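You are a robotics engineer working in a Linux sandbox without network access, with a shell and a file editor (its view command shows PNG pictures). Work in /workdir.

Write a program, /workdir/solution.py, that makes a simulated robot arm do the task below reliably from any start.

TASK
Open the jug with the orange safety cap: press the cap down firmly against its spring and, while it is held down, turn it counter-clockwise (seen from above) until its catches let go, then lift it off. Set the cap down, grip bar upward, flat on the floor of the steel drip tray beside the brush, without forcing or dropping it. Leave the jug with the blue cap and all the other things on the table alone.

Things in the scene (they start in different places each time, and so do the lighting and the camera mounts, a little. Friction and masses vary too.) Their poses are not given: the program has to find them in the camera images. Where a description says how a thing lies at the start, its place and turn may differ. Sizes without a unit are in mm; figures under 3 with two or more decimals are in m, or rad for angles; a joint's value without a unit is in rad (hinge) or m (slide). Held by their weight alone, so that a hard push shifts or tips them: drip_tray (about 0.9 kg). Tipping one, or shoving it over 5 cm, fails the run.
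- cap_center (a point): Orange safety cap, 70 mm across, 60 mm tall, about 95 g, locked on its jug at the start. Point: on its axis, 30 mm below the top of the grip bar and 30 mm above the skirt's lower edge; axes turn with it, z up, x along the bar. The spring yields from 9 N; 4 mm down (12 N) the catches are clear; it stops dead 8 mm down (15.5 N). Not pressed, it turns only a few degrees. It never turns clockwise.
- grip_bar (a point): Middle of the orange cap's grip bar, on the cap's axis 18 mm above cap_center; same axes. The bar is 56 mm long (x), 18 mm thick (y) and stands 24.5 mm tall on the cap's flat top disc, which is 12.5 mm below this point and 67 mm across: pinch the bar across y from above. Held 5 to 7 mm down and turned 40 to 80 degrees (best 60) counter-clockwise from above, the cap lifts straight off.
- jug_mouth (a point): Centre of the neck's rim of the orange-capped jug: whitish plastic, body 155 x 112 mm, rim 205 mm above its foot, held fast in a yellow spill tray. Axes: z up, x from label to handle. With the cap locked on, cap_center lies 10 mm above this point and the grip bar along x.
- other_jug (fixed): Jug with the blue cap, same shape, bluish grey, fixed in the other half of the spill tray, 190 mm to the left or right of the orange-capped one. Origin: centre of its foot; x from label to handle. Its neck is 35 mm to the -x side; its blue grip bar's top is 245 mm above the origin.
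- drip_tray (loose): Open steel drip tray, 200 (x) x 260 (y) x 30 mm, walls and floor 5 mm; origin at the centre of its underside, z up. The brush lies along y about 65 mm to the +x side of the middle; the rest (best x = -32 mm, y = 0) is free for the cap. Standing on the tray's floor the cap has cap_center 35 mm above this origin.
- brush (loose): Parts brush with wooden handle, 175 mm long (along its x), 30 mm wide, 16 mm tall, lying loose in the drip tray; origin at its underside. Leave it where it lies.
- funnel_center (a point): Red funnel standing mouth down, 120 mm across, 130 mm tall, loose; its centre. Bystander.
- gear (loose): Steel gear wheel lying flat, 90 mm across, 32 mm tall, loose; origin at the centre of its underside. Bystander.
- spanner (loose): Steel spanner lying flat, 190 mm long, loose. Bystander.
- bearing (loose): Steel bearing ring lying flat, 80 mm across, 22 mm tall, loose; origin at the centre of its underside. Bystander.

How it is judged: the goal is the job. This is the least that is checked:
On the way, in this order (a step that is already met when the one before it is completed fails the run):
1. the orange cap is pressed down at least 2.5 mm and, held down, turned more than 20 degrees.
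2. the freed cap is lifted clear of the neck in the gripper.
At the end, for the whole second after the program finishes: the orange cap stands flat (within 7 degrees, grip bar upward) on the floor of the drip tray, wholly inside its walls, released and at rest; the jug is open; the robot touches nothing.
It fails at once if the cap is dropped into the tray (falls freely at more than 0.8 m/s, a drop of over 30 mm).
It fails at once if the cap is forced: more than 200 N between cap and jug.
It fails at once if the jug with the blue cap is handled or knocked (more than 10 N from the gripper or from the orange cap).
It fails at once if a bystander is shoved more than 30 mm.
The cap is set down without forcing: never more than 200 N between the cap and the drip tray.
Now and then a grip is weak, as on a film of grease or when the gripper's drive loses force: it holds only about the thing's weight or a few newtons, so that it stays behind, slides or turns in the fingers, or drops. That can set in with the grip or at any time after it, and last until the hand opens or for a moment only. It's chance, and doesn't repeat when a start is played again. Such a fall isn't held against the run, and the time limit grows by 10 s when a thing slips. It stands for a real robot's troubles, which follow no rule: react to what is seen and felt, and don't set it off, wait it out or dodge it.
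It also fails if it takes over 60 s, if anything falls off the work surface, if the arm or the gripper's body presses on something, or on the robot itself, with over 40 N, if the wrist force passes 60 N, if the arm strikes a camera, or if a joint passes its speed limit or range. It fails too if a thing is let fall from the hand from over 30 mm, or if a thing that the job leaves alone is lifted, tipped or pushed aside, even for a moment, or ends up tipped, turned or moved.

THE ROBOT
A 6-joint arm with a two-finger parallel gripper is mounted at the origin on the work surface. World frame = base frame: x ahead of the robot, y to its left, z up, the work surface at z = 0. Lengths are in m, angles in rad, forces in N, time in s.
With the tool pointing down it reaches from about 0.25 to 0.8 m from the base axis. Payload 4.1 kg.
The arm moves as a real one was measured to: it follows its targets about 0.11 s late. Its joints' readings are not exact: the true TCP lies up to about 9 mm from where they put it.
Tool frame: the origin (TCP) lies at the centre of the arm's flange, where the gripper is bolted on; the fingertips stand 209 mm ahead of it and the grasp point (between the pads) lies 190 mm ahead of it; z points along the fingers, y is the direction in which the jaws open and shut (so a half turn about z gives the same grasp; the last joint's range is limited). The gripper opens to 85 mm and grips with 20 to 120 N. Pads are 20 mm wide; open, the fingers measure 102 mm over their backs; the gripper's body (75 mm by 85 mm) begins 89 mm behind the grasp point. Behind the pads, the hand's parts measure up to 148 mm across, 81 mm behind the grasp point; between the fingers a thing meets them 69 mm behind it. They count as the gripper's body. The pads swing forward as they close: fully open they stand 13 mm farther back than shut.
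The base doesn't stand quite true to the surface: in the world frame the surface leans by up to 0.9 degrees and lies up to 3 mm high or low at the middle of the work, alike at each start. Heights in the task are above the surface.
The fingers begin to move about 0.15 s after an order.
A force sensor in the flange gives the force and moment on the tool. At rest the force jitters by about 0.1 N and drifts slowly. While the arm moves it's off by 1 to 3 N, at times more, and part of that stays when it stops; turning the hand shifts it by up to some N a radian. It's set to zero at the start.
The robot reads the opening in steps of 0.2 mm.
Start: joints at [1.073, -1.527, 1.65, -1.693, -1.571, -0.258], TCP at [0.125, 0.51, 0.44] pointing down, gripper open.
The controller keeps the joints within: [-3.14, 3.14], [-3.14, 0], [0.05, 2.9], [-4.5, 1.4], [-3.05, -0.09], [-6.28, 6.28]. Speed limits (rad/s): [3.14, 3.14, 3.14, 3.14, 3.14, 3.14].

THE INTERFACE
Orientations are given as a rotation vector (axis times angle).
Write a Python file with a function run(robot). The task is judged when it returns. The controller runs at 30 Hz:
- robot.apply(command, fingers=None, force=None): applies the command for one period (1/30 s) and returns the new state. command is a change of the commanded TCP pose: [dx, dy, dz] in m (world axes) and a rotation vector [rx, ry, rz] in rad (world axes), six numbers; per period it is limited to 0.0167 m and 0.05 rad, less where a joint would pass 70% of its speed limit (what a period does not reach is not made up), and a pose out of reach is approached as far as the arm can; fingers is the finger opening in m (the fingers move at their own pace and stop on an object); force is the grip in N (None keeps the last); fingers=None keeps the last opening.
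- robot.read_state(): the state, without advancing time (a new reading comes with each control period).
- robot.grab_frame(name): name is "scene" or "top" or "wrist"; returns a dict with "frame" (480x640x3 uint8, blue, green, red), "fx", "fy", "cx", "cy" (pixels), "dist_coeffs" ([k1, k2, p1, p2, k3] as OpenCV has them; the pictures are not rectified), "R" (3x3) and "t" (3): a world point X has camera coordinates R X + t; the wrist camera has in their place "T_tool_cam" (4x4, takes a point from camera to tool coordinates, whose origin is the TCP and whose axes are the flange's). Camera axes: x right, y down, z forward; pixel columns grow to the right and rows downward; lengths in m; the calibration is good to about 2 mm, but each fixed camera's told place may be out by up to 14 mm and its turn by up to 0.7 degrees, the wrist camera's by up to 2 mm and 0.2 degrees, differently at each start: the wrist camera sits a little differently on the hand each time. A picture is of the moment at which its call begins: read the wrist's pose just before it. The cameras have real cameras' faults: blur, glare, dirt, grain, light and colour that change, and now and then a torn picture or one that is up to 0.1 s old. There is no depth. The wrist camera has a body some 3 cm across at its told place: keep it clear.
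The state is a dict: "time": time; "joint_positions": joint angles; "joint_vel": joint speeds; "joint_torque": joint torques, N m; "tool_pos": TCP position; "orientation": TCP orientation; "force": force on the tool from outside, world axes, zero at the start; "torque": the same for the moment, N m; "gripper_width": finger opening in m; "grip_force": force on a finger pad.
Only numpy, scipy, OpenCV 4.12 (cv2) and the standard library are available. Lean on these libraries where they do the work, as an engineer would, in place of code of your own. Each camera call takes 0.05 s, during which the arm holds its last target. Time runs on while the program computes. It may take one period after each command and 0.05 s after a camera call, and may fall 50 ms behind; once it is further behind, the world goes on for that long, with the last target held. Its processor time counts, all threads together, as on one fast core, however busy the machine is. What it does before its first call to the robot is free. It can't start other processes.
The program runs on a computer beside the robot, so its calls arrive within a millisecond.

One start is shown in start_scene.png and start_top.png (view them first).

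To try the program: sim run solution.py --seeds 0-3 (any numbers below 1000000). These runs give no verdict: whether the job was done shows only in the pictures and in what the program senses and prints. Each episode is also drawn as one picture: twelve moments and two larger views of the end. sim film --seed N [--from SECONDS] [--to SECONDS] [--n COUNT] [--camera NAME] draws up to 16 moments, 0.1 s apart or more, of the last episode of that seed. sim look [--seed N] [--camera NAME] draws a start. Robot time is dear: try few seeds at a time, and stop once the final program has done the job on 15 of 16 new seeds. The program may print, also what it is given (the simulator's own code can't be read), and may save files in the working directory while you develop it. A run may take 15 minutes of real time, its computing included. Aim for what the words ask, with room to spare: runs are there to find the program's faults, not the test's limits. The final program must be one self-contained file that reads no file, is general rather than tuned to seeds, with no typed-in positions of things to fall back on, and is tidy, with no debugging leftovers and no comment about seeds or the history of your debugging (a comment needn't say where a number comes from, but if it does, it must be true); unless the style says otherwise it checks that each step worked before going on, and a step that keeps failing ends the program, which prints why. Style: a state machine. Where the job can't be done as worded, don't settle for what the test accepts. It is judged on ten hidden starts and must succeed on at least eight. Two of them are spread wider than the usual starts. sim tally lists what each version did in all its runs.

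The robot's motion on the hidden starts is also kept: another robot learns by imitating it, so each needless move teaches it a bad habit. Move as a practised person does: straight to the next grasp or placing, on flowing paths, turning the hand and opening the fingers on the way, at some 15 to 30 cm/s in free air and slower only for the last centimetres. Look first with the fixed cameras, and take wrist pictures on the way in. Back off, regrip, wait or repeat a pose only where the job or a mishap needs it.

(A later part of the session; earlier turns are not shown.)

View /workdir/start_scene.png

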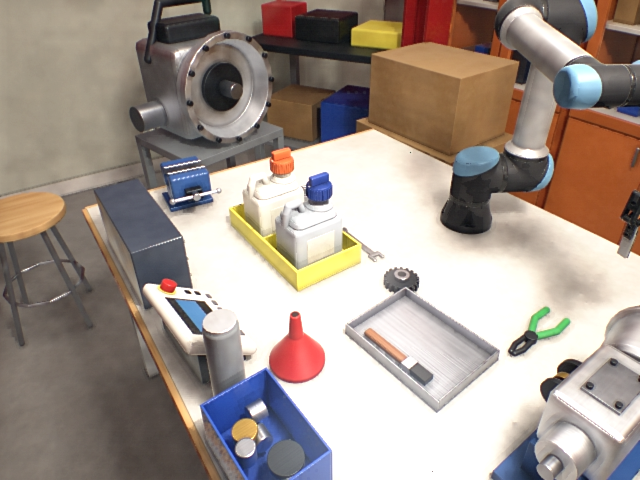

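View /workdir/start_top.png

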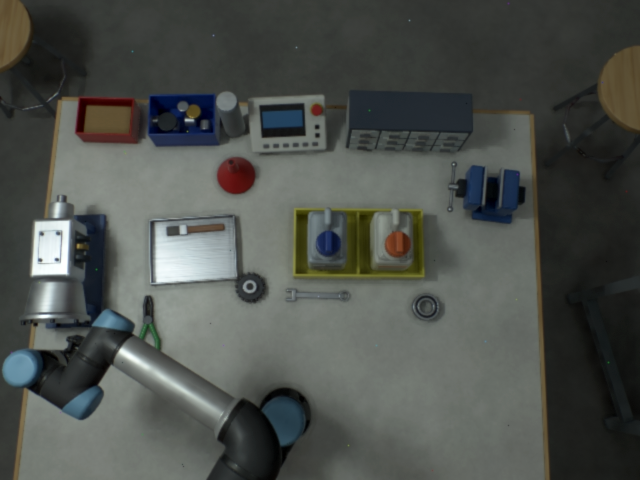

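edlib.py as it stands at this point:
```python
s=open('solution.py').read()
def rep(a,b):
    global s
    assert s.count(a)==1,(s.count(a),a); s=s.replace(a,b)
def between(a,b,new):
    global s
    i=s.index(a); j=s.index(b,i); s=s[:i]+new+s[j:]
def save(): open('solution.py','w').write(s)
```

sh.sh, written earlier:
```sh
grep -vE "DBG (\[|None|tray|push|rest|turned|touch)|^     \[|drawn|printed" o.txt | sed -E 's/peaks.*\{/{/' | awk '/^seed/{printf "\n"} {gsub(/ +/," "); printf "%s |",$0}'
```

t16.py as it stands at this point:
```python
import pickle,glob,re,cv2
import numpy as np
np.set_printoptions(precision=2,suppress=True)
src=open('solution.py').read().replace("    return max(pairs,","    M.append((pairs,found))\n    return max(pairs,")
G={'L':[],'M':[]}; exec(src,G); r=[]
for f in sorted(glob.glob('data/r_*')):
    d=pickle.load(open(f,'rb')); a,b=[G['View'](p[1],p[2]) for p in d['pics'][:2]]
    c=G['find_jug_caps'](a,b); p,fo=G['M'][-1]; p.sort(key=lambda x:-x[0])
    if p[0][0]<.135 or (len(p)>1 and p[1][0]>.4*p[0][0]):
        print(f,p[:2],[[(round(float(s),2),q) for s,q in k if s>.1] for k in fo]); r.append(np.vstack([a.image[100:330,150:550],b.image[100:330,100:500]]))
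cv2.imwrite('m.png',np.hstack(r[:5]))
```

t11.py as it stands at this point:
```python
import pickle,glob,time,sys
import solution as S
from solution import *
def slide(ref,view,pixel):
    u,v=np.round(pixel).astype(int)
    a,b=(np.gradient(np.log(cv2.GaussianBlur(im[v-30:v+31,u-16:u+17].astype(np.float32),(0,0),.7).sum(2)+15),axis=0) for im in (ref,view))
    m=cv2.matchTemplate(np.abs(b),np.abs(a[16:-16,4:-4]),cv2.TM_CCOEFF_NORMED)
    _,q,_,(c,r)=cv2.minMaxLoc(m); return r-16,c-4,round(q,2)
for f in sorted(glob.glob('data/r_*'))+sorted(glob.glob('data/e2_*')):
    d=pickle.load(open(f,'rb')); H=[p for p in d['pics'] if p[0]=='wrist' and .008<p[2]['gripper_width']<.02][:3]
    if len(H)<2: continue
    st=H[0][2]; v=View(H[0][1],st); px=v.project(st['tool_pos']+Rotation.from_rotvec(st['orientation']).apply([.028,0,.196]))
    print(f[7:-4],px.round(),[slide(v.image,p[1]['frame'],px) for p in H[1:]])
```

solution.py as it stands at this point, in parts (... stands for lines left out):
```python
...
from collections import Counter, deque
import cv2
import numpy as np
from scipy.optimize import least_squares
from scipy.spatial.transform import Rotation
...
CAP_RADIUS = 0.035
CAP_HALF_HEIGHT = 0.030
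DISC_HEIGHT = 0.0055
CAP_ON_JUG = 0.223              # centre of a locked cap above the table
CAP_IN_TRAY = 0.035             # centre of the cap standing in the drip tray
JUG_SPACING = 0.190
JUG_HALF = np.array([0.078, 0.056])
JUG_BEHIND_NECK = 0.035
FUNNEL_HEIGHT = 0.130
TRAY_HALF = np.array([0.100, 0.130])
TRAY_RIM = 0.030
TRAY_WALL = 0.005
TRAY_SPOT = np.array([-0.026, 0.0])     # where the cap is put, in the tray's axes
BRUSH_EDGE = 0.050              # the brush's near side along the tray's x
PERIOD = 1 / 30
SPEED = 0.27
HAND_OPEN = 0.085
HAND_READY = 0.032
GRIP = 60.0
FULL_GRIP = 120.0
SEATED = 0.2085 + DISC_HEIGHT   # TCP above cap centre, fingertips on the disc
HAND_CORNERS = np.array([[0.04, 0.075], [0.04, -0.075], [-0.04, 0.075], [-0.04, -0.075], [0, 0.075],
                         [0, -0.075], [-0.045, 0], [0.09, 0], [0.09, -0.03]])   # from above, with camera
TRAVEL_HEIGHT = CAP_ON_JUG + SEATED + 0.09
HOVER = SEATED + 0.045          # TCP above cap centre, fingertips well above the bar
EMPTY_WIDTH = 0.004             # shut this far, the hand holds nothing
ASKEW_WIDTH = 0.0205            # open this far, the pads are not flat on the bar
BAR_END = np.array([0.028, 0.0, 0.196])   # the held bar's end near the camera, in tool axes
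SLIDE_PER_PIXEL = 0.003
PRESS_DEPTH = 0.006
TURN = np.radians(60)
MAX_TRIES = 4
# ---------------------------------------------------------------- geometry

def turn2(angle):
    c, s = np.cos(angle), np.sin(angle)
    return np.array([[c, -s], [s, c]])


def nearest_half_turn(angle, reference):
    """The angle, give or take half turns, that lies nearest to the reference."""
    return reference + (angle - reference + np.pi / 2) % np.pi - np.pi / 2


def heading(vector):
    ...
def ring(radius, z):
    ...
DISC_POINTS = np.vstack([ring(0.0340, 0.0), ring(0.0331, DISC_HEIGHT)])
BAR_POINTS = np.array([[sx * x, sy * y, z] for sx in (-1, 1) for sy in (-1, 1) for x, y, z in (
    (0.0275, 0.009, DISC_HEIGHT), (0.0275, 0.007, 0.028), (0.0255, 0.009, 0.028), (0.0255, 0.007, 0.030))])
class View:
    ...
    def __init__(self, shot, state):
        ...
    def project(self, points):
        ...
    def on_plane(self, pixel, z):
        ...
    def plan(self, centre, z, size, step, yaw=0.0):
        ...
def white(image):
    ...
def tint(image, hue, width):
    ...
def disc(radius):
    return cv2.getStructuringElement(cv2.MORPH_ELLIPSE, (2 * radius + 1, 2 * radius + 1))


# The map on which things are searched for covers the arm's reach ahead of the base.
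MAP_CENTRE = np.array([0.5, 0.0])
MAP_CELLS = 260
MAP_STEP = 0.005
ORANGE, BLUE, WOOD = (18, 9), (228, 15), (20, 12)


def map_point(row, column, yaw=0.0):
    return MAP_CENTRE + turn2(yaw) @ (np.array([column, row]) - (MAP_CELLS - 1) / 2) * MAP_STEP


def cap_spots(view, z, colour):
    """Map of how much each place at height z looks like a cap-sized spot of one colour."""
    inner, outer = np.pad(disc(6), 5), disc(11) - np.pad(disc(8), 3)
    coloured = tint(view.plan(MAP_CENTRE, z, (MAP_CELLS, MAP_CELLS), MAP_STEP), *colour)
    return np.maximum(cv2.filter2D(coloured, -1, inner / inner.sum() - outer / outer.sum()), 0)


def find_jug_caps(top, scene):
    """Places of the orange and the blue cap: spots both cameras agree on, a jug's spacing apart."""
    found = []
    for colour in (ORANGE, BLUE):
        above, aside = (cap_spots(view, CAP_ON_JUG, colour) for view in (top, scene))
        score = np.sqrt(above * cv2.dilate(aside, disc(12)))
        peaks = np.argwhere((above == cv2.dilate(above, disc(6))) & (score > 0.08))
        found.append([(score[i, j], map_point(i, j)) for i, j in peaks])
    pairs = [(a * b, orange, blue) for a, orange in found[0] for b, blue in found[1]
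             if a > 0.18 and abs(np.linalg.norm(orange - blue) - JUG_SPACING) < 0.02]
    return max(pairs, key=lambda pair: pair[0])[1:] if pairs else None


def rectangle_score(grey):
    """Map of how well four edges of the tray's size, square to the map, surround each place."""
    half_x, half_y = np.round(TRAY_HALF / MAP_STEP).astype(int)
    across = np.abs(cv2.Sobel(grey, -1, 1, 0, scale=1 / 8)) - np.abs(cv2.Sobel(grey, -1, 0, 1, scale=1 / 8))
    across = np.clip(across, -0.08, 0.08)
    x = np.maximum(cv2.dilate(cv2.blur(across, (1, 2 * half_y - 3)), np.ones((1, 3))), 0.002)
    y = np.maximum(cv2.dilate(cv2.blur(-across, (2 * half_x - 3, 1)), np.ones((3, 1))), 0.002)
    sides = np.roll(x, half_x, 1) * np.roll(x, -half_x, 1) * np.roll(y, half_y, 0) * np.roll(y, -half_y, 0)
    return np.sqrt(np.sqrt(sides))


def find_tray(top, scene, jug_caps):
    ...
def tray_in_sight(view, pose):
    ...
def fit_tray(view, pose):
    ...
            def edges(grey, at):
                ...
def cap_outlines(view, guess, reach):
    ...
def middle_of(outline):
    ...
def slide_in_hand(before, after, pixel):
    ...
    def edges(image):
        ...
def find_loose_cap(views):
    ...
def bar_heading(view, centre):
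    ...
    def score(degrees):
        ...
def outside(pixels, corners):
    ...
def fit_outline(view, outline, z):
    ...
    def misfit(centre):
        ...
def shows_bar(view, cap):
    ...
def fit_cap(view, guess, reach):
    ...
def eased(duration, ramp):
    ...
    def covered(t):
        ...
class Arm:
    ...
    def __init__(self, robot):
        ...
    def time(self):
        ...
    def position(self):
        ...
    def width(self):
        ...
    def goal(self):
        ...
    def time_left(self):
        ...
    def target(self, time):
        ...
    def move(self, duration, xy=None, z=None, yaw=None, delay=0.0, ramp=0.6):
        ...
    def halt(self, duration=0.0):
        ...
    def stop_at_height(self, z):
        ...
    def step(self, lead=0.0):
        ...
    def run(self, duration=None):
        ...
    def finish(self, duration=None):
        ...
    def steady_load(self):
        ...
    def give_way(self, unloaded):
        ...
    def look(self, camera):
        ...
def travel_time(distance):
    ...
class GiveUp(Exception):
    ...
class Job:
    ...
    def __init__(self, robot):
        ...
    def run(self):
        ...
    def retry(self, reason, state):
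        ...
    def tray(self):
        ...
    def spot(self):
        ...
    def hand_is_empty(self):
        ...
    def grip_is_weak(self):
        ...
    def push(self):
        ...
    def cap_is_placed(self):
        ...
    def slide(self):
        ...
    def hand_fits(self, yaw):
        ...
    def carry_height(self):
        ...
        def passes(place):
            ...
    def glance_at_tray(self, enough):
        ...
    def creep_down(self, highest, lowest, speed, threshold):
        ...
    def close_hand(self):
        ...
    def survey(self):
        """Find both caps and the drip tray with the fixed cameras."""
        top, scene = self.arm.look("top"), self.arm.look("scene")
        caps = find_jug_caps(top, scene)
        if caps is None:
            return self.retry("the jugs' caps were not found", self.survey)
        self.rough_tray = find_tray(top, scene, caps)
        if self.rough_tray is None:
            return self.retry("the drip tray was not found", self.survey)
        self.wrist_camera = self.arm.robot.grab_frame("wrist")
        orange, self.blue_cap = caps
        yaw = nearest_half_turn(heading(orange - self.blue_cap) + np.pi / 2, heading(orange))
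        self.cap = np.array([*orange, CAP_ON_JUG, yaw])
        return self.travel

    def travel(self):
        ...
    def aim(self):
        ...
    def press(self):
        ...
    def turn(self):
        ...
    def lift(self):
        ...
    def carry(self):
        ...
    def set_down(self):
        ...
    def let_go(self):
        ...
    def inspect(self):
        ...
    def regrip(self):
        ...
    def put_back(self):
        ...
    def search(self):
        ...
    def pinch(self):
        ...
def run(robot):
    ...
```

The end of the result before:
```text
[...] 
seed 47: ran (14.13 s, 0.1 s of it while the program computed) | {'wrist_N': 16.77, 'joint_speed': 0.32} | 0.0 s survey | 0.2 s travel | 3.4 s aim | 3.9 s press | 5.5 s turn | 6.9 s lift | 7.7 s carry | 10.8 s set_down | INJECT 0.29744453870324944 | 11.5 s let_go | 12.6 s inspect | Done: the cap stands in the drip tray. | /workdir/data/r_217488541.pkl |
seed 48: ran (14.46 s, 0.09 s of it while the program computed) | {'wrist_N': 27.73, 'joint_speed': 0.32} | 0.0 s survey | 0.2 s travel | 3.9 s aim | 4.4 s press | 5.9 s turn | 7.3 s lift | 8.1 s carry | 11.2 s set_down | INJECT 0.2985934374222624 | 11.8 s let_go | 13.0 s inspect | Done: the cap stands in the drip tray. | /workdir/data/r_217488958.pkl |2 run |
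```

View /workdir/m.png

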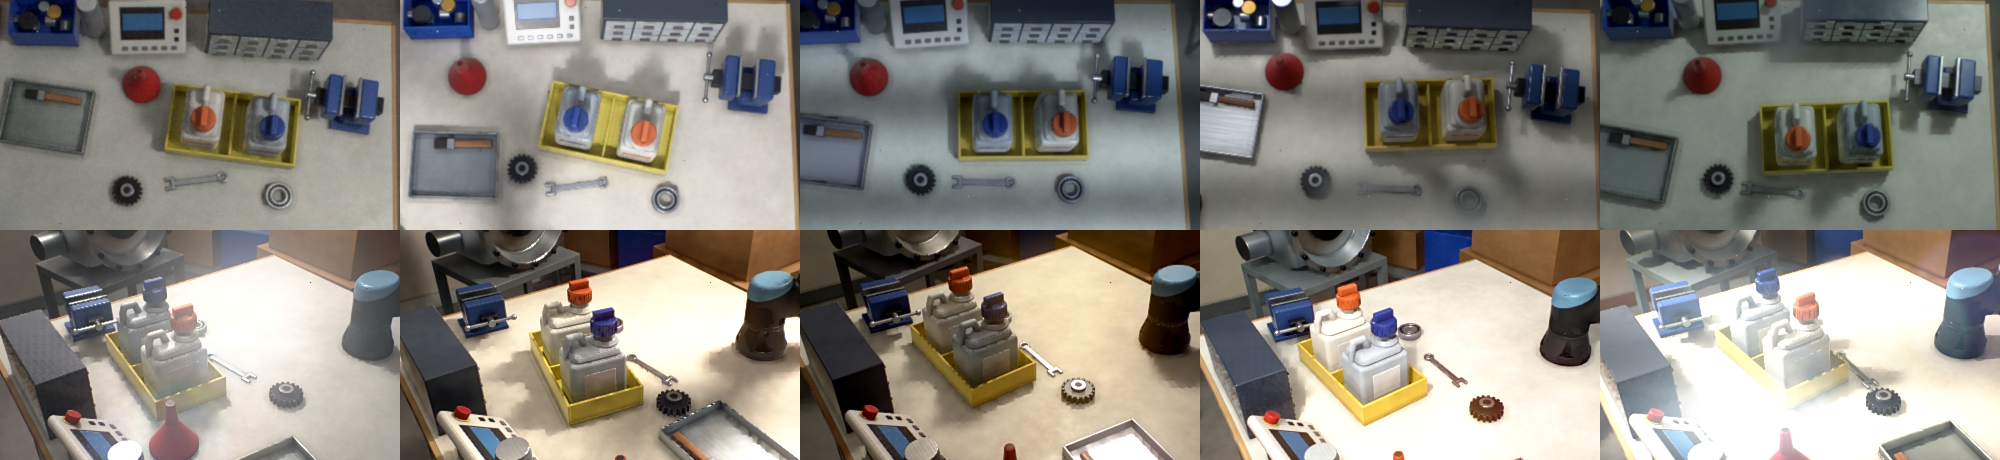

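```bash
cd /workdir; cat > ed11.py <<'E'
from edlib import *
rep("ORANGE, BLUE, WOOD = (18, 9), (228, 15), (20, 12)","ORANGE, BLUE, YELLOW, WOOD = (18, 9), (228, 15), (52, 14), (20, 12)     # hue and its leeway")
between("def find_jug_caps","def rectangle_score",'''def yellow_around(view, place):
    """How much of the yellow spill tray shows around a jug whose cap is at this place."""
    band = disc(11) - np.pad(disc(6), 5)
    yellow = tint(view.plan(place, 0.06, (61, 61), 0.01), *YELLOW)
    return np.average(yellow[19:-19, 19:-19], weights=band)


def find_jug_caps(top, scene):
    """Places of the orange and the blue cap: coloured spots in the spill tray, a jug's spacing apart."""
    found = []
    for colour in (ORANGE, BLUE):
        above, aside = (cap_spots(view, CAP_ON_JUG, colour) for view in (top, scene))
        score = np.sqrt(above * (cv2.dilate(aside, disc(12)) + 0.1))
        peaks = np.argwhere((above == cv2.dilate(above, disc(6))) & (score > 0.12))
        found.append([(score[i, j], map_point(i, j)) for i, j in peaks])
    pairs = [(a * b * min(yellow_around(top, orange), yellow_around(top, blue)), orange, blue)
             for a, orange in found[0] for b, blue in found[1]
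             if abs(np.linalg.norm(orange - blue) - JUG_SPACING) < 0.02]
    best = max(pairs, key=lambda pair: pair[0], default=[0])
    return best[1:] if best[0] > 0.008 else None


''')
save()
E
python3 ed11.py 2>&1 | tail -3 | cut -c1-300; cat > t16.py <<'E'
import pickle,glob,re,cv2,time
import numpy as np
np.set_printoptions(precision=0,suppress=True)
src=open('solution.py').read().replace("    best = max(pairs,","    M.append((pairs,found))\n    best = max(pairs,")
G={'L':[],'M':[]}; exec(src,G); o=[]
for f in sorted(glob.glob('data/r_*')):
    d=pickle.load(open(f,'rb')); a,b=[G['View'](p[1],p[2]) for p in d['pics'][:2]]
    c=G['find_jug_caps'](a,b); p,fo=G['M'][-1]; p.sort(key=lambda x:-x[0])
    o.append('%s %.0f'%(np.array([x[0]*1e3 for x in p[:2]]),np.degrees(G['nearest_half_turn'](G['heading'](c[0]-c[1])+np.pi/2,0))))
print(' | '.join(o))
E
python3 t16.py; cat solution.py
```

```text
[32.  1.] -12 | [97.  3.] 3 | [89.  2.] 12 | [135.  13.] -11 | [103.] -11 | [97.  3.] 3 | [94.  2.] 0 | [124.   0.] -2 | [83.  2.] 8 | [105.   2.] -9 | [113.   3.] 7 | [111.   2.] -6 | [80.  1.] -9 | [43.  1.] -12 | [103.   2.] -6 | [58.  3.] 9 | [104.   2.] -3 | [31.  2.] -5 | [73.  5.] -11 | [102.] 2 | [70. 18.] 2 | [97.  8.] -10 | [105.  22.] 3 | [102.   2.] -11 | [118.   5.] 5 | [160.   2.] 0 | [114.   0.] -11 | [43.  5.] -3 | [125.   2.] -5 | [124.  11.] 3 | [115.   2.] -11 | [97.  1.] -5 | [114.   2.] -5 | [116.   0.] 0 | [117.   1.] -7 | [84.  3.] 3 | [131.   5.] 5 | [62.  2.] -2 | [73.  1.] 6 | [55.  2.] 3 | [55.  2.] 3 | [131.   5.] 5 | [78.  5.] -11 | [30.  3.] -4 | [25.  1.] 11 | [128.   2.] 9 | [78.  1.] 12 | [97.  1.] 3 | [130.  20.] 3 | [121.   2.] 8 | [76.  4.] -11 | [76.  4.] -11 | [112.   8.] 5
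"""Open the jug with the orange safety cap and stand the cap in the drip tray.

The fixed cameras give first places for cap and tray, the wrist camera refines
them on the way, and the force sensor guards every contact. The class Job is
the state machine. Units are m, rad, N and s.
"""
from collections import Counter, deque

import cv2
import numpy as np
from scipy.optimize import least_squares
from scipy.spatial.transform import Rotation

cv2.setNumThreads(1)

# Heights on the cap are counted from its centre.
CAP_RADIUS = 0.035
CAP_HALF_HEIGHT = 0.030
DISC_HEIGHT = 0.0055
CAP_ON_JUG = 0.223              # centre of a locked cap above the table
CAP_IN_TRAY = 0.035             # centre of the cap standing in the drip tray
JUG_SPACING = 0.190
JUG_HALF = np.array([0.078, 0.056])
JUG_BEHIND_NECK = 0.035
FUNNEL_HEIGHT = 0.130
TRAY_HALF = np.array([0.100, 0.130])
TRAY_RIM = 0.030
TRAY_WALL = 0.005
TRAY_SPOT = np.array([-0.026, 0.0])     # where the cap is put, in the tray's axes
BRUSH_EDGE = 0.050              # the brush's near side along the tray's x

PERIOD = 1 / 30
SPEED = 0.27
HAND_OPEN = 0.085
HAND_READY = 0.032
GRIP = 60.0
FULL_GRIP = 120.0
SEATED = 0.2085 + DISC_HEIGHT   # TCP above cap centre, fingertips on the disc
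HAND_CORNERS = np.array([[0.04, 0.075], [0.04, -0.075], [-0.04, 0.075], [-0.04, -0.075], [0, 0.075],
                         [0, -0.075], [-0.045, 0], [0.09, 0], [0.09, -0.03]])   # from above, with camera
TRAVEL_HEIGHT = CAP_ON_JUG + SEATED + 0.09
HOVER = SEATED + 0.045          # TCP above cap centre, fingertips well above the bar
EMPTY_WIDTH = 0.004             # shut this far, the hand holds nothing
ASKEW_WIDTH = 0.0205            # open this far, the pads are not flat on the bar
BAR_END = np.array([0.028, 0.0, 0.196])   # the held bar's end near the camera, in tool axes
SLIDE_PER_PIXEL = 0.003
PRESS_DEPTH = 0.006
TURN = np.radians(60)
MAX_TRIES = 4


# ---------------------------------------------------------------- geometry

def turn2(angle):
    c, s = np.cos(angle), np.sin(angle)
    return np.array([[c, -s], [s, c]])


def nearest_half_turn(angle, reference):
    """The angle, give or take half turns, that lies nearest to the reference."""
    return reference + (angle - reference + np.pi / 2) % np.pi - np.pi / 2


def heading(vector):
    return np.arctan2(vector[1], vector[0])


def ring(radius, z):
    a = np.linspace(0, 2 * np.pi, 36, endpoint=False)
    return np.c_[radius * np.cos(a), radius * np.sin(a), np.full_like(a, z)]


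# Convex parts of the cap as their coloured outline appears in a picture.
DISC_POINTS = np.vstack([ring(0.0340, 0.0), ring(0.0331, DISC_HEIGHT)])
BAR_POINTS = np.array([[sx * x, sy * y, z] for sx in (-1, 1) for sy in (-1, 1) for x, y, z in (
    (0.0275, 0.009, DISC_HEIGHT), (0.0275, 0.007, 0.028), (0.0255, 0.009, 0.028), (0.0255, 0.007, 0.030))])


# -------------------------------------------------------------- perception

class View:
    """One picture together with the camera's place in the world."""

    def __init__(self, shot, state):
        self.image = shot["frame"]
        self.K = np.array([[shot["fx"], 0, shot["cx"]], [0, shot["fy"], shot["cy"]], [0, 0, 1.0]])
        self.distortion = np.asarray(shot["dist_coeffs"], float)
        if "T_tool_cam" in shot:
            mount = np.asarray(shot["T_tool_cam"])
            tool = Rotation.from_rotvec(state["orientation"]).as_matrix()
            self.R = (tool @ mount[:3, :3]).T
            self.eye = state["tool_pos"] + tool @ mount[:3, 3]
        else:
            self.R = np.asarray(shot["R"])
            self.eye = -self.R.T @ shot["t"]

    def project(self, points):
        local = (np.reshape(points, (-1, 3)) - self.eye) @ self.R.T
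        pixels, _ = cv2.projectPoints(local, np.zeros(3), np.zeros(3), self.K, self.distortion)
        return pixels.reshape(np.shape(points)[:-1] + (2,))

    def on_plane(self, pixel, z):
        """The point at height z that a pixel looks at."""
        xy = cv2.undistortPoints(np.reshape(pixel, (1, 1, 2)).astype(float), self.K, self.distortion)
        ray = self.R.T @ np.append(xy, 1.0)
        return self.eye + ray * (z - self.eye[2]) / ray[2]

    def plan(self, centre, z, size, step, yaw=0.0):
        """The picture resampled as a map of the plane at height z; columns run along yaw."""
        grid = np.zeros((3, 3))
        grid[:2, :2] = step * turn2(yaw)
        grid[:, 2] = np.append(centre - grid[:2, :2] @ (np.array(size) - 1) / 2, z) - self.eye
        maps = cv2.initUndistortRectifyMap(self.K, self.distortion, None, np.linalg.inv(self.R @ grid),
                                           size, cv2.CV_32FC1)
        return cv2.remap(self.image, *maps, cv2.INTER_LINEAR).astype(np.float32)


def white(image):
    """Colour of the light, taken from the brighter half of a picture, which is mostly table."""
    pixels = image[::4, ::4].reshape(-1, 3).astype(np.float32)
    pixels = pixels[(pixels.max(1) < 250) & (pixels.min(1) > 3)]
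    if len(pixels) < 20:
        return np.ones(3, np.float32)
    pixels = pixels[pixels.sum(1) >= np.median(pixels.sum(1))]
    return np.median(pixels / pixels.mean(1, keepdims=True), axis=0)


def tint(image, hue, width):
    """Saturation of the pixels whose hue (degrees) is near the given one."""
    h, s, v = cv2.split(cv2.cvtColor(image / white(image), cv2.COLOR_BGR2HSV))
    return s * v / (v + 5) * np.clip(2 - np.abs((h - hue + 180) % 360 - 180) / width, 0, 1)


def disc(radius):
    return cv2.getStructuringElement(cv2.MORPH_ELLIPSE, (2 * radius + 1, 2 * radius + 1))


# The map on which things are searched for covers the arm's reach ahead of the base.
MAP_CENTRE = np.array([0.5, 0.0])
MAP_CELLS = 260
MAP_STEP = 0.005
ORANGE, BLUE, YELLOW, WOOD = (18, 9), (228, 15), (52, 14), (20, 12)     # hue and its leeway


def map_point(row, column, yaw=0.0):
    return MAP_CENTRE + turn2(yaw) @ (np.array([column, row]) - (MAP_CELLS - 1) / 2) * MAP_STEP


def cap_spots(view, z, colour):
    """Map of how much each place at height z looks like a cap-sized spot of one colour."""
    inner, outer = np.pad(disc(6), 5), disc(11) - np.pad(disc(8), 3)
    coloured = tint(view.plan(MAP_CENTRE, z, (MAP_CELLS, MAP_CELLS), MAP_STEP), *colour)
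    return np.maximum(cv2.filter2D(coloured, -1, inner / inner.sum() - outer / outer.sum()), 0)


def yellow_around(view, place):
    """How much of the yellow spill tray shows around a jug whose cap is at this place."""
    band = disc(11) - np.pad(disc(6), 5)
    yellow = tint(view.plan(place, 0.06, (61, 61), 0.01), *YELLOW)
    return np.average(yellow[19:-19, 19:-19], weights=band)


def find_jug_caps(top, scene):
    """Places of the orange and the blue cap: coloured spots in the spill tray, a jug's spacing apart."""
    found = []
    for colour in (ORANGE, BLUE):
        above, aside = (cap_spots(view, CAP_ON_JUG, colour) for view in (top, scene))
        score = np.sqrt(above * (cv2.dilate(aside, disc(12)) + 0.1))
        peaks = np.argwhere((above == cv2.dilate(above, disc(6))) & (score > 0.12))
        found.append([(score[i, j], map_point(i, j)) for i, j in peaks])
    pairs = [(a * b * min(yellow_around(top, orange), yellow_around(top, blue)), orange, blue)
             for a, orange in found[0] for b, blue in found[1]
             if abs(np.linalg.norm(orange - blue) - JUG_SPACING) < 0.02]
    best = max(pairs, key=lambda pair: pair[0], default=[0])
    return best[1:] if best[0] > 0.008 else None


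def rectangle_score(grey):
    """Map of how well four edges of the tray's size, square to the map, surround each place."""
    half_x, half_y = np.round(TRAY_HALF / MAP_STEP).astype(int)
    across = np.abs(cv2.Sobel(grey, -1, 1, 0, scale=1 / 8)) - np.abs(cv2.Sobel(grey, -1, 0, 1, scale=1 / 8))
    across = np.clip(across, -0.08, 0.08)
    x = np.maximum(cv2.dilate(cv2.blur(across, (1, 2 * half_y - 3)), np.ones((1, 3))), 0.002)
    y = np.maximum(cv2.dilate(cv2.blur(-across, (2 * half_x - 3, 1)), np.ones((3, 1))), 0.002)
    sides = np.roll(x, half_x, 1) * np.roll(x, -half_x, 1) * np.roll(y, half_y, 0) * np.roll(y, -half_y, 0)
    return np.sqrt(np.sqrt(sides))


def find_tray(top, scene, jug_caps):
    """The drip tray's (x, y, yaw) from the fixed cameras; the brush's handle marks its +x side."""
    size = (MAP_CELLS, MAP_CELLS)
    greys = [cv2.resize(np.log(view.plan(MAP_CENTRE, 0.025, (2 * MAP_CELLS,) * 2, MAP_STEP / 2).mean(2) + 8),
                        size, interpolation=cv2.INTER_AREA) for view in (top, scene)]
    free = np.ones(size, np.float32)
    for place in jug_caps:
        cell = (place - MAP_CENTRE) / MAP_STEP + (MAP_CELLS - 1) / 2
        cv2.circle(free, tuple(cell.astype(int)), int(0.14 / MAP_STEP), 0, -1)
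    best, pose = 0.045, None
    for degrees in range(-90, 90, 4):
        turn = cv2.getRotationMatrix2D(((MAP_CELLS - 1) / 2,) * 2, degrees, 1)
        above, aside = (rectangle_score(cv2.warpAffine(grey, turn, size, borderMode=cv2.BORDER_REPLICATE))
                        for grey in greys)
        score = np.sqrt(above * cv2.dilate(aside, np.ones((25, 25)))) * cv2.warpAffine(free, turn, size)
        _, peak, _, (column, row) = cv2.minMaxLoc(score)
        if peak > best:
            best, pose = peak, np.append(map_point(row, column, np.radians(degrees)), np.radians(degrees))
    if pose is not None:
        wood = sum(tint(view.plan(pose[:2], 0.015, (60, 60), 0.004, pose[2]), *WOOD) for view in (top, scene))
        if wood[:, 7:25].sum() > wood[:, -25:-7].sum():
            pose[2] += np.pi
    return pose


def tray_in_sight(view, pose):
    """Whether the wrist camera sees the whole tray, clear of the fingers."""
    corners = (TRAY_HALF * [[1, 1], [1, -1], [-1, -1], [-1, 1]]) @ turn2(pose[2]).T + pose[:2]
    u, v = view.project(np.c_[corners, np.full(4, TRAY_RIM)]).T
    return u.min() > 0 and u.max() < 640 and v.min() > -10 and v.max() < 290


def fit_tray(view, pose):
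    """Refine the tray's pose on its outline in a wrist picture; None if the outline is faint."""
    step, reach = 0.002, 26
    half = np.round(TRAY_HALF / step).astype(int)
    size = tuple(2 * (half + reach + 4) + 1)
    best, fit = 0.15, None
    for yaw in pose[2] + np.radians([-3, 0, 3]):
        foot, rim = (np.log(cv2.GaussianBlur(view.plan(pose[:2], z, size, step, yaw), (0, 0), 0.8).sum(2) + 15)
                     for z in (0.0, TRAY_RIM))
        eye = turn2(-yaw) @ (view.eye[:2] - pose[:2])
        shift, strength = np.zeros(2), 1.0
        for axis in (0, 1):
            def edges(grey, at):
                strip = (grey.T if axis == 0 else grey)[:, reach + 14:-reach - 14]
                profile = np.abs(np.clip(2 * np.gradient(strip, axis=0), -0.3, 0.3).mean(1))
                middle = len(profile) // 2 + at
                return profile[middle - reach:middle + reach + 1]

            both = 1.0
            for side in (-1, 1):
                outline = foot if side * eye[axis] > TRAY_HALF[axis] else rim
                match = edges(outline, side * half[axis]) + 0.4 * edges(rim, side * (half[axis] - 2))
                both = both * np.convolve(match, np.ones(3) / 3, "same")
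            shift[axis] = (both.argmax() - reach) * step
            strength *= both.max() ** 0.25
        if strength > best:
            best, fit = strength, np.append(pose[:2] + turn2(yaw) @ shift, yaw)
    return fit


def cap_outlines(view, guess, reach):
    """Outlines, in pixels, of the orange patch within reach of a point, for several strengths of colour."""
    scale = view.K[0, 0] / ((guess - view.eye) @ view.R[2])
    pixel, margin = view.project(guess), (0.05 + reach) * scale
    low = np.maximum(pixel - margin, 0).astype(int)
    high = np.minimum(pixel + margin, view.image.shape[1::-1]).astype(int)
    if (high - low).min() < max(margin, 10):
        return
    patch = view.image[low[1]:high[1], low[0]:high[0]] / white(view.image)
    b, g, r = cv2.split(cv2.resize(cv2.GaussianBlur(patch, (0, 0), 0.6), None, fx=2, fy=2))
    # Orange against grey, yellow and purple alike; a white highlight leaves this measure as it is.
    orange, light = r - g - 0.5 * np.abs(g - b), r + g + b
    window = (int(0.08 * scale) + 1,) * 2
    within = cv2.circle(np.zeros(r.shape, np.uint8), tuple((2 * (pixel - low)).astype(int)),
                        int(2 * reach * scale), 1, -1)
    core = cv2.minMaxLoc(cv2.blur(orange, window), within)[3]
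    # Dividing by the light evens out shadows; the added floor keeps dark things with a red cast out.
    orange /= light + cv2.blur(light, window)[core[::-1]] + 3
    level = cv2.blur(orange, window)[core[::-1]]
    if level < 0.02:
        return
    for share in (0.34, 0.2, 0.5):
        mask = (orange > share * level).astype(np.uint8)
        mask = cv2.morphologyEx(mask, cv2.MORPH_OPEN, disc(max(int(0.006 * scale), 1)))
        contours, _ = cv2.findContours(mask, cv2.RETR_EXTERNAL, cv2.CHAIN_APPROX_NONE)
        if contours:
            outline = max(contours, key=lambda contour: cv2.pointPolygonTest(contour, core, True))[:, 0]
            yield (outline[np.linspace(0, len(outline) - 1, 120).astype(int)] + 0.5) / 2 - 0.5 + low


def middle_of(outline):
    return (outline.max(0) + outline.min(0)) / 2


def slide_in_hand(before, after, pixel):
    """How far the held cap has slid down between two wrist pictures, from the shift of its bar's end."""
    u, v = np.round(pixel).astype(int)

    def edges(image):
        patch = cv2.GaussianBlur(image[v - 24:v + 18, u - 14:u + 15].astype(np.float32), (0, 0), 0.7)
        return np.abs(np.gradient(np.log(patch.sum(2) + 15), axis=0))

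    match = cv2.matchTemplate(edges(after), edges(before)[10:-3, 2:-2], cv2.TM_CCOEFF_NORMED)
    return abs(cv2.minMaxLoc(match)[3][1] - 10) * SLIDE_PER_PIXEL


def find_loose_cap(views):
    """Where a fallen cap lies: the place and height at which most cameras see an orange spot."""
    best, place = 0.45, None
    for z in np.arange(0.03, 0.25, 0.025):
        spots = [cap_spots(view, z, ORANGE) for view in views]
        score = sum(spot + cv2.dilate(spot, disc(4)) for spot in spots) * (1 - z / 2)
        _, peak, _, (column, row) = cv2.minMaxLoc(score)
        if peak > best:
< truncated lines 306-575 >
..., view.image, pixel)

    def hand_fits(self, yaw):
        """Whether the hand, turned to yaw, keeps off both jugs when it is down at the cap."""
        corners = HAND_CORNERS @ turn2(yaw).T + self.cap[:2]
        for neck in (self.locked[:2], self.blue_cap):
            local = (corners - neck) @ turn2(self.locked[3]) - [JUG_BEHIND_NECK, 0]
            if np.all(np.abs(local) < JUG_HALF + 0.01, axis=1).any():
                return False
        return True

    def carry_height(self):
        """TCP height at which the cap clears what stands on its straight way to the tray."""
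        start = self.arm.goal[:2]
        way = self.spot - start

        def passes(place):
            along = np.clip((place - start) @ way / max(way @ way, 1e-6), 0, 1)
            return np.linalg.norm(start + along * way - place) < 0.16

        if passes(self.blue_cap):
            return self.locked[2] + SEATED + 0.095
        if passes(self.locked[:2]):
            return self.locked[2] + SEATED + 0.06
        obstacle = TRAY_RIM if np.linalg.norm(way) < 0.13 else FUNNEL_HEIGHT
        return obstacle + CAP_HALF_HEIGHT + SEATED + 0.05

    # Actions shared by the states.

    def glance_at_tray(self, enough):
        """Take wrist pictures of the tray in passing, until there are enough."""
        arm = self.arm
        if len(self.tray_fits) >= enough or arm.time < self.next_glance:
            return
        if tray_in_sight(View(self.wrist_camera, arm.state), self.rough_tray):
            fit = fit_tray(arm.look("wrist"), self.rough_tray)
            self.next_glance = arm.time + 0.25
            if fit is not None:
                self.tray_fits.append(fit)

    def creep_down(self, highest, lowest, speed, threshold):
        """Let the descent run on slowly to a touch expected between two heights; returns its height or None.

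        Higher up the arm is fast and the reading rough, so only a hard knock stops it there.
        """
        arm = self.arm
        duration = max(arm.goal[2] - lowest, 0) / speed + 0.3
        arm.move(duration, z=lowest, delay=max(arm.time_left - 0.3, 0), ramp=0.3)
        self.unloaded = arm.steady_load()
        for _ in arm.run():
            if self.push > (threshold if arm.position[2] < highest else 10):
                return arm.position[2]
            if self.hand_is_empty:
                break
            if self.push < threshold / 3:
                self.unloaded = arm.steady_load()
        return None

    def close_hand(self):
        """Close on the bar, giving way sideways; tells whether the bar is held."""
        arm = self.arm
        arm.fingers, arm.grip = 0.0, GRIP
        widths = deque([1.0], maxlen=3)
        for _ in arm.run(1.0):
            arm.give_way(self.unloaded)
            widths.append(arm.width)
            if arm.width < ASKEW_WIDTH and np.ptp(widths) < 0.0007 and arm.time_left <= 0:
                break
        return EMPTY_WIDTH < arm.width < ASKEW_WIDTH

    # The states of the usual course.

    def survey(self):
        """Find both caps and the drip tray with the fixed cameras."""
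        top, scene = self.arm.look("top"), self.arm.look("scene")
        caps = find_jug_caps(top, scene)
        if caps is None:
            return self.retry("the jugs' caps were not found", self.survey)
        self.rough_tray = find_tray(top, scene, caps)
        if self.rough_tray is None:
            return self.retry("the drip tray was not found", self.survey)
        self.wrist_camera = self.arm.robot.grab_frame("wrist")
        orange, self.blue_cap = caps
        yaw = nearest_half_turn(heading(orange - self.blue_cap) + np.pi / 2, heading(orange))
        self.cap = np.array([*orange, CAP_ON_JUG, yaw])
        return self.travel

    def travel(self):
        """Swing over to the cap, above the jugs, with wrist pictures of tray and cap on the way."""
        arm = self.arm
        duration = travel_time(np.linalg.norm(self.cap[:2] - arm.goal[:2]))
        arm.move(max(duration, abs(self.cap[3] - arm.goal[3]) + 0.6), xy=self.cap[:2], yaw=self.cap[3])
        arm.move(1.2, z=TRAVEL_HEIGHT)
        for _ in arm.run(arm.time_left - 0.75):
            self.glance_at_tray(5)
        arm.move(1.5, z=self.cap[2] + HOVER)
        view = arm.look("wrist")
        outline = next(cap_outlines(view, self.cap[:3], 0.045), None)
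        if outline is not None:
            seen = view.on_plane(middle_of(outline), self.cap[2])[:2]
            if np.linalg.norm(seen - self.cap[:2]) < 0.06:
                arm.move(0.6, xy=seen)
        arm.finish(arm.time_left - 0.9)
        return self.aim

    def aim(self):
        """Sink towards the cap while wrist pictures line the hand up with its bar."""
        arm = self.arm
        hover = arm.goal[2]
        rough, fits = self.cap.copy(), []
        for _ in range(14):
            view = arm.look("wrist")
            fit = fit_cap(view, self.cap[:3], 0.02 if fits else 0.045)
            if fit is not None:
                fit[3] = nearest_half_turn(fit[3], rough[3])
            if fit is not None and abs(fit[3] - rough[3]) < 0.3 and (not self.fallen or shows_bar(view, fit)):
                fits.append(fit)
                self.cap = np.median(fits[-3:], axis=0)
                arm.move(0.5, xy=self.cap[:2], yaw=self.cap[3])
                offset = arm.position - [*self.cap[:2], hover]
                if (len(fits) >= 3 and np.linalg.norm(offset[:2]) < 0.005 and offset[2] < 0.02
                        and np.all(np.abs(fit - self.cap) < [0.002, 0.002, 0.006, 0.05])):
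                    break
            arm.finish(3 * PERIOD)
        else:
            return self.retry("the cap is not seen standing upright", self.search)
        if self.locked is None:
            self.locked = self.cap.copy()
            camera_error = self.cap[:2] - rough[:2]
            self.rough_tray[:2] += camera_error
            self.blue_cap += camera_error
        if self.freed and self.cap_is_placed:
            arm.finish()
            return None
        arm.fingers = HAND_READY
        return self.pinch if self.freed else self.press

    def press(self):
        """Seat the fingertips on the disc, pinch the bar and push the cap down on its spring."""
        arm = self.arm
        expected = self.cap[2] + SEATED
        arm.move(0.9, z=expected + 0.006)
        touch = self.creep_down(expected + 0.014, expected - 0.016, 0.02, 5.0)
        if touch is None or touch > expected + 0.014:
            arm.stop_at_height(arm.position[2])
            return self.retry("the fingertips did not land on the cap's disc", self.let_go)
        arm.halt()
        # A cap that is partly turned rests lower, so the depth counts from the highest touch.
        self.seat = max(self.seat, touch)
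        arm.move(0.35, z=self.seat - PRESS_DEPTH, ramp=0.1)
        if not self.close_hand():
            return self.retry("the fingers did not close on the bar", self.let_go)
        if self.push < 8:
            self.seat = 0.0
            return self.retry("the spring did not push back", self.let_go)
        if self.push > 19:      # against the dead stop
            arm.move(0.2, z=arm.position[2] + 0.001)
        return self.turn

    def turn(self):
        """Turn the pressed cap counter-clockwise; the pads stay flat on the bar only if it follows."""
        arm = self.arm
        turned = nearest_half_turn(self.cap[3] - self.locked[3], TURN / 2)
        angle = max(TURN - turned, 0.1)
        arm.move(max(angle, 0.3) + 0.35, yaw=self.cap[3] + angle, ramp=0.35)
        for _ in arm.run():
            arm.give_way(self.unloaded)
            twist = arm.readings[-1][5] - self.unloaded[5]
            if abs(twist) > 0.9 or not EMPTY_WIDTH < arm.width < ASKEW_WIDTH:
                arm.halt(0.1)
                self.cap[3] = arm.goal[3]
                if self.grip_is_weak and not self.hand_is_empty:
                    return self.retry("the grip has weakened", self.regrip)
                return self.retry("the cap did not turn with the hand", self.let_go)
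        self.cap[2:] = self.seat - SEATED, arm.goal[3]
        self.freed = True
        return self.lift

    def lift(self):
        """Draw the cap straight up, gently at first, and see that it comes along."""
        arm = self.arm
        self.fallen = False
        self.held_picture = arm.look("wrist").image
        start, height = arm.goal[2], self.carry_height()
        clear = min(height - 0.02, self.locked[2] + SEATED + 0.023)
        arm.move(0.6, z=start + 0.012)
        arm.move(max(1.1, travel_time(height - start)), z=height, delay=0.3)
        seen = False
        for _ in arm.run():
            arm.give_way(self.unloaded)
            risen = arm.position[2] - self.cap[2] - SEATED
            if self.push < -18:
                arm.stop_at_height(arm.position[2] - 0.002)
                self.freed = False
                return self.retry("the cap is still caught", self.let_go)
            if self.hand_is_empty:
                arm.halt(0.2)
                return self.retry("the cap stayed behind", self.let_go)
            if self.grip_is_weak and risen < 0.008:
                arm.halt(0.1)
                arm.move(0.1 + 25 * abs(arm.goal[2] - start), z=start)
                return self.retry("the grip has weakened", self.regrip)
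            if risen > 0.012 and not seen:
                seen = True
                if self.slide() > 0.008 and self.slide() > 0.011:
                    arm.halt(0.15)
                    return self.retry("the cap slides in the fingers", self.put_back)
            if arm.position[2] > clear:
                break
        return self.carry

    def carry(self):
        """Bring the cap over the free part of the tray and down towards its floor."""
        arm = self.arm
        duration = travel_time(np.linalg.norm(self.spot - arm.goal[:2]))
        arm.move(duration, xy=self.spot)
        low = CAP_IN_TRAY + SEATED + 0.027
        arm.move(travel_time(arm.goal[2] - low), z=low, delay=max(duration - 0.7, 0.4))
        for _ in arm.run(arm.time_left - 0.25):
            if self.hand_is_empty:
                arm.halt(0.4)
                self.fallen = True
                return self.retry("the cap slipped out of the hand", self.search)
            if self.grip_is_weak:
                arm.grip = FULL_GRIP
            self.glance_at_tray(3)
        return self.set_down

    def set_down(self):
        """Lower the cap until the floor is felt, slowly over the whole height by which it may have slid."""
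        arm = self.arm
        floor = CAP_IN_TRAY + SEATED
        if arm.goal[2] > floor + 0.008:
            arm.move((arm.goal[2] - floor - 0.008) / 0.024 + 0.3, xy=self.spot, z=floor + 0.008, ramp=0.3)
        touch = self.creep_down(floor + 0.04, floor - 0.02, 0.013, 4.0)
        self.cap = np.array([*arm.goal[:2], CAP_IN_TRAY, arm.goal[3]])
        if self.hand_is_empty:
            arm.halt(0.2)
            self.fallen = True
            return self.retry("the cap slipped out of the hand", self.let_go)
        if touch is None:
            raise GiveUp("the tray's floor was not felt")
        arm.stop_at_height(touch - 0.0004)
        arm.finish(5 * PERIOD)
        if self.push < 1.5:
            return self.retry("the cap does not rest on anything yet", self.set_down)
        if touch > floor + 0.04:
            raise GiveUp("something is in the way above the tray")
        return self.let_go

    def let_go(self):
        """Open the hand and rise to where the wrist camera sees the whole cap."""
        arm = self.arm
        arm.fingers = HAND_OPEN
        arm.move(0.9, z=max(arm.goal[2], self.cap[2] + SEATED + 0.07), delay=0.25)
        arm.finish()
        return self.inspect

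    def inspect(self):
        """See where the cap stands and choose what is left to do."""
        arm = self.arm
        for _ in range(4):
            fit = fit_cap(arm.look("wrist"), self.cap[:3], 0.04)
            if fit is not None:
                break
            arm.finish(3 * PERIOD)
        else:
            return self.retry("the cap is not seen standing upright", self.search)
        self.cap = np.append(fit[:3], nearest_half_turn(fit[3], arm.goal[3]))
        if self.freed and not self.fallen and self.cap_is_placed:
            return None
        if self.freed and self.cap[2] < self.locked[2] - 0.06:
            yaws = [yaw for yaw in (self.cap[3], self.cap[3] - np.copysign(np.pi, self.cap[3])) if self.hand_fits(yaw)]
            if not yaws:
                raise GiveUp("the fallen cap lies too near a jug to be picked up")
            self.cap[3] = yaws[0]
        arm.move(0.6 + abs(self.cap[3] - arm.goal[3]), xy=self.cap[:2], yaw=self.cap[3])
        hover = self.cap[2] + HOVER
        arm.move(travel_time(arm.goal[2] - hover), z=hover, delay=arm.time_left - 0.6)
        arm.finish(arm.time_left - 0.6)
        return self.aim

    # The states that mend a slip.

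    def regrip(self):
        """Open the fingers where they are and take a new hold."""
        arm = self.arm
        arm.finish()
        arm.fingers = HAND_READY
        arm.finish(0.3)
        if not self.close_hand():
            return self.retry("the fingers did not close on the bar", self.let_go)
        return self.lift if self.freed else self.turn

    def put_back(self):
        """Lower a cap that hangs loosely in the fingers until it rests where it was taken from."""
        arm = self.arm
        seat = self.cap[2] + SEATED
        arm.finish(0.25)
        if not self.hand_is_empty:
            arm.move(0.5, z=min(arm.goal[2], seat + 0.028))
            self.creep_down(seat + 0.04, seat - 0.005, 0.018, 4.0)
            arm.stop_at_height(arm.position[2])
        return self.let_go

    def search(self):
        """Rise, find the fallen cap with all cameras and move over it."""
        arm = self.arm
        arm.fingers = HAND_OPEN
        arm.move(max(travel_time(TRAVEL_HEIGHT - arm.goal[2]), 0.9), z=TRAVEL_HEIGHT)
        arm.finish()
        place = find_loose_cap([arm.look(camera) for camera in ("wrist", "top", "scene")])
        if place is None:
            return self.retry("the fallen cap was not found", self.search)
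        if not 0.25 < np.linalg.norm(place[:2]) < 0.8:
            raise GiveUp("the fallen cap is out of reach")
        self.cap[:3] = place
        arm.move(travel_time(np.linalg.norm(place[:2] - arm.goal[:2])), xy=place[:2])
        arm.finish()
        return self.inspect

    def pinch(self):
        """Take the freed cap by its bar without pressing it."""
        arm = self.arm
        seat = self.cap[2] + SEATED
        arm.move(0.9, z=seat + 0.008)
        touch = self.creep_down(seat + 0.014, seat + 0.003, 0.013, 4.0)
        if touch is not None:
            arm.stop_at_height(touch + 0.002)
        if not self.close_hand():
            return self.retry("the fingers did not close on the bar", self.let_go)
        return self.lift


def run(robot):
    Job(robot).run()
```

```bash
cd /workdir; cat > ed12.py <<'E'
from edlib import *
rep("best[0] > 0.008","best[0] > 0.005")
rep('''                return self.retry("the grip has weakened", self.regrip)
            if risen > 0.012''','''                return self.retry("the grip has weakened", self.regrip)
            if self.grip_is_weak:
                arm.halt(0.15)
                return self.retry("the grip has weakened", self.put_back)
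            if risen > 0.012''')
rep('''HAND_CORNERS = np.array([[0.04, 0.075], [0.04, -0.075], [-0.04, 0.075], [-0.04, -0.075], [0, 0.075],
                         [0, -0.075], [-0.045, 0], [0.09, 0], [0.09, -0.03]])   # from above, with camera
''','')
rep('''BAR_END = np.array([0.028, 0.0, 0.196])   # the held bar's end near the camera, in tool axes
SLIDE_PER_PIXEL = 0.003
''','')
rep("MAX_TRIES = 4\n",'''MAX_TRIES = 4

# Outline of the open hand and its camera seen from above, x along the hand's yaw.
HAND_CORNERS = np.array([[0.04, 0.075], [0.04, -0.075], [-0.04, 0.075], [-0.04, -0.075], [0, 0.075],
                         [0, -0.075], [-0.045, 0], [0.09, 0], [0.09, 0.03]])
# The held bar's end near the camera, in tool axes, and the slide that shifts it by a pixel.
BAR_END = np.array([0.028, 0.0, 0.196])
SLIDE_PER_PIXEL = 0.003
''')
save()
E
python3 ed12.py 2>&1 | tail -3 | cut -c1-300; grep -n "DBG\|seed" solution.py; python3 -c "import solution" && sim run solution.py --seeds 100-107 > o.txt; bash sh.sh; grep drawn o.txt
```

```text

seed 100: ran (15.93 s, 0.18 s of it while the program computed) | {'wrist_N': 13.24, 'joint_speed': 0.32} | 0.0 s survey | 0.3 s travel | 4.2 s aim | 4.6 s press | 6.1 s turn | 7.5 s lift | 8.3 s carry | 11.7 s set_down | 13.4 s let_go | 14.6 s inspect | Done: the cap stands in the drip tray. |
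seed 101: ran (16.39 s, 0.11 s of it while the program computed) | {'wrist_N': 13.42, 'joint_speed': 0.32} | 0.0 s survey | 0.3 s travel | 3.8 s aim | 4.2 s press | 5.8 s turn | the grip has weakened | 6.2 s regrip | 7.0 s turn | 8.1 s lift | 8.9 s carry | 12.1 s set_down | 13.9 s let_go | 15.0 s inspect | Done: the cap stands in the drip tray. |
seed 102: ran (18.76 s, 0.17 s of it while the program computed) | {'wrist_N': 13.03, 'joint_speed': 0.32} | 0.0 s survey | 0.1 s travel | 3.7 s aim | 4.3 s press | 5.7 s turn | 7.1 s lift | 7.9 s carry | 11.3 s set_down | 13.1 s let_go | 14.3 s inspect | the cap is not seen standing upright | 14.9 s search | 17.4 s inspect | Done: the cap stands in the drip tray. |
seed 103: ran (14.78 s, 0.1 s of it while the program computed) | {'wrist_N': 13.98, 'joint_speed': 0.32} | 0.0 s survey | 0.2 s travel | 3.4 s aim | 3.8 s press | 5.3 s turn | 6.7 s lift | 7.6 s carry | 10.4 s set_down | 12.3 s let_go | 13.4 s inspect | Done: the cap stands in the drip tray. |
seed 104: ran (14.24 s, 0.19 s of it while the program computed) | {'wrist_N': 13.63, 'joint_speed': 0.32} | 0.0 s survey | 0.3 s travel | 3.2 s aim | 3.7 s press | 5.2 s turn | 6.6 s lift | 7.5 s carry | 9.9 s set_down | 11.7 s let_go | 12.9 s inspect | Done: the cap stands in the drip tray. |
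seed 105: ran (14.16 s, 0.07 s of it while the program computed) | {'wrist_N': 16.23, 'joint_speed': 0.32} | 0.0 s survey | 0.2 s travel | 3.2 s aim | 3.6 s press | 5.2 s turn | 6.6 s lift | 7.5 s carry | 9.9 s set_down | 11.6 s let_go | 12.8 s inspect | Done: the cap stands in the drip tray. |
seed 106: ran (14.26 s, 0.17 s of it while the program computed) | {'wrist_N': 12.73, 'joint_speed': 0.32} | 0.0 s survey | 0.3 s travel | 3.4 s aim | 3.8 s press | 5.4 s turn | 6.8 s lift | 7.7 s carry | 10.0 s set_down | 11.7 s let_go | 12.9 s inspect | Done: the cap stands in the drip tray. |
seed 107: ran (13.96 s, 0.19 s of it while the program computed) | {'wrist_N': 13.35, 'joint_speed': 0.32} | 0.0 s survey | 0.3 s travel | 3.3 s aim | 3.7 s press | 5.1 s turn | 6.5 s lift | 7.4 s carry | 9.6 s set_down | 11.4 s let_go | 12.6 s inspect | Done: the cap stands in the drip tray. |8 run |seed 100 drawn, picture: /workdir/pics/film_83_100.png
seed 101 drawn, picture: /workdir/pics/film_83_101.png
seed 102 drawn, picture: /workdir/pics/film_83_102.png
seed 103 drawn, picture: /workdir/pics/film_83_103.png
seed 104 drawn, picture: /workdir/pics/film_83_104.png
seed 105 drawn, picture: /workdir/pics/film_83_105.png
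seed 106 drawn, picture: /workdir/pics/film_83_106.png
seed 107 drawn, picture: /workdir/pics/film_83_107.png
```

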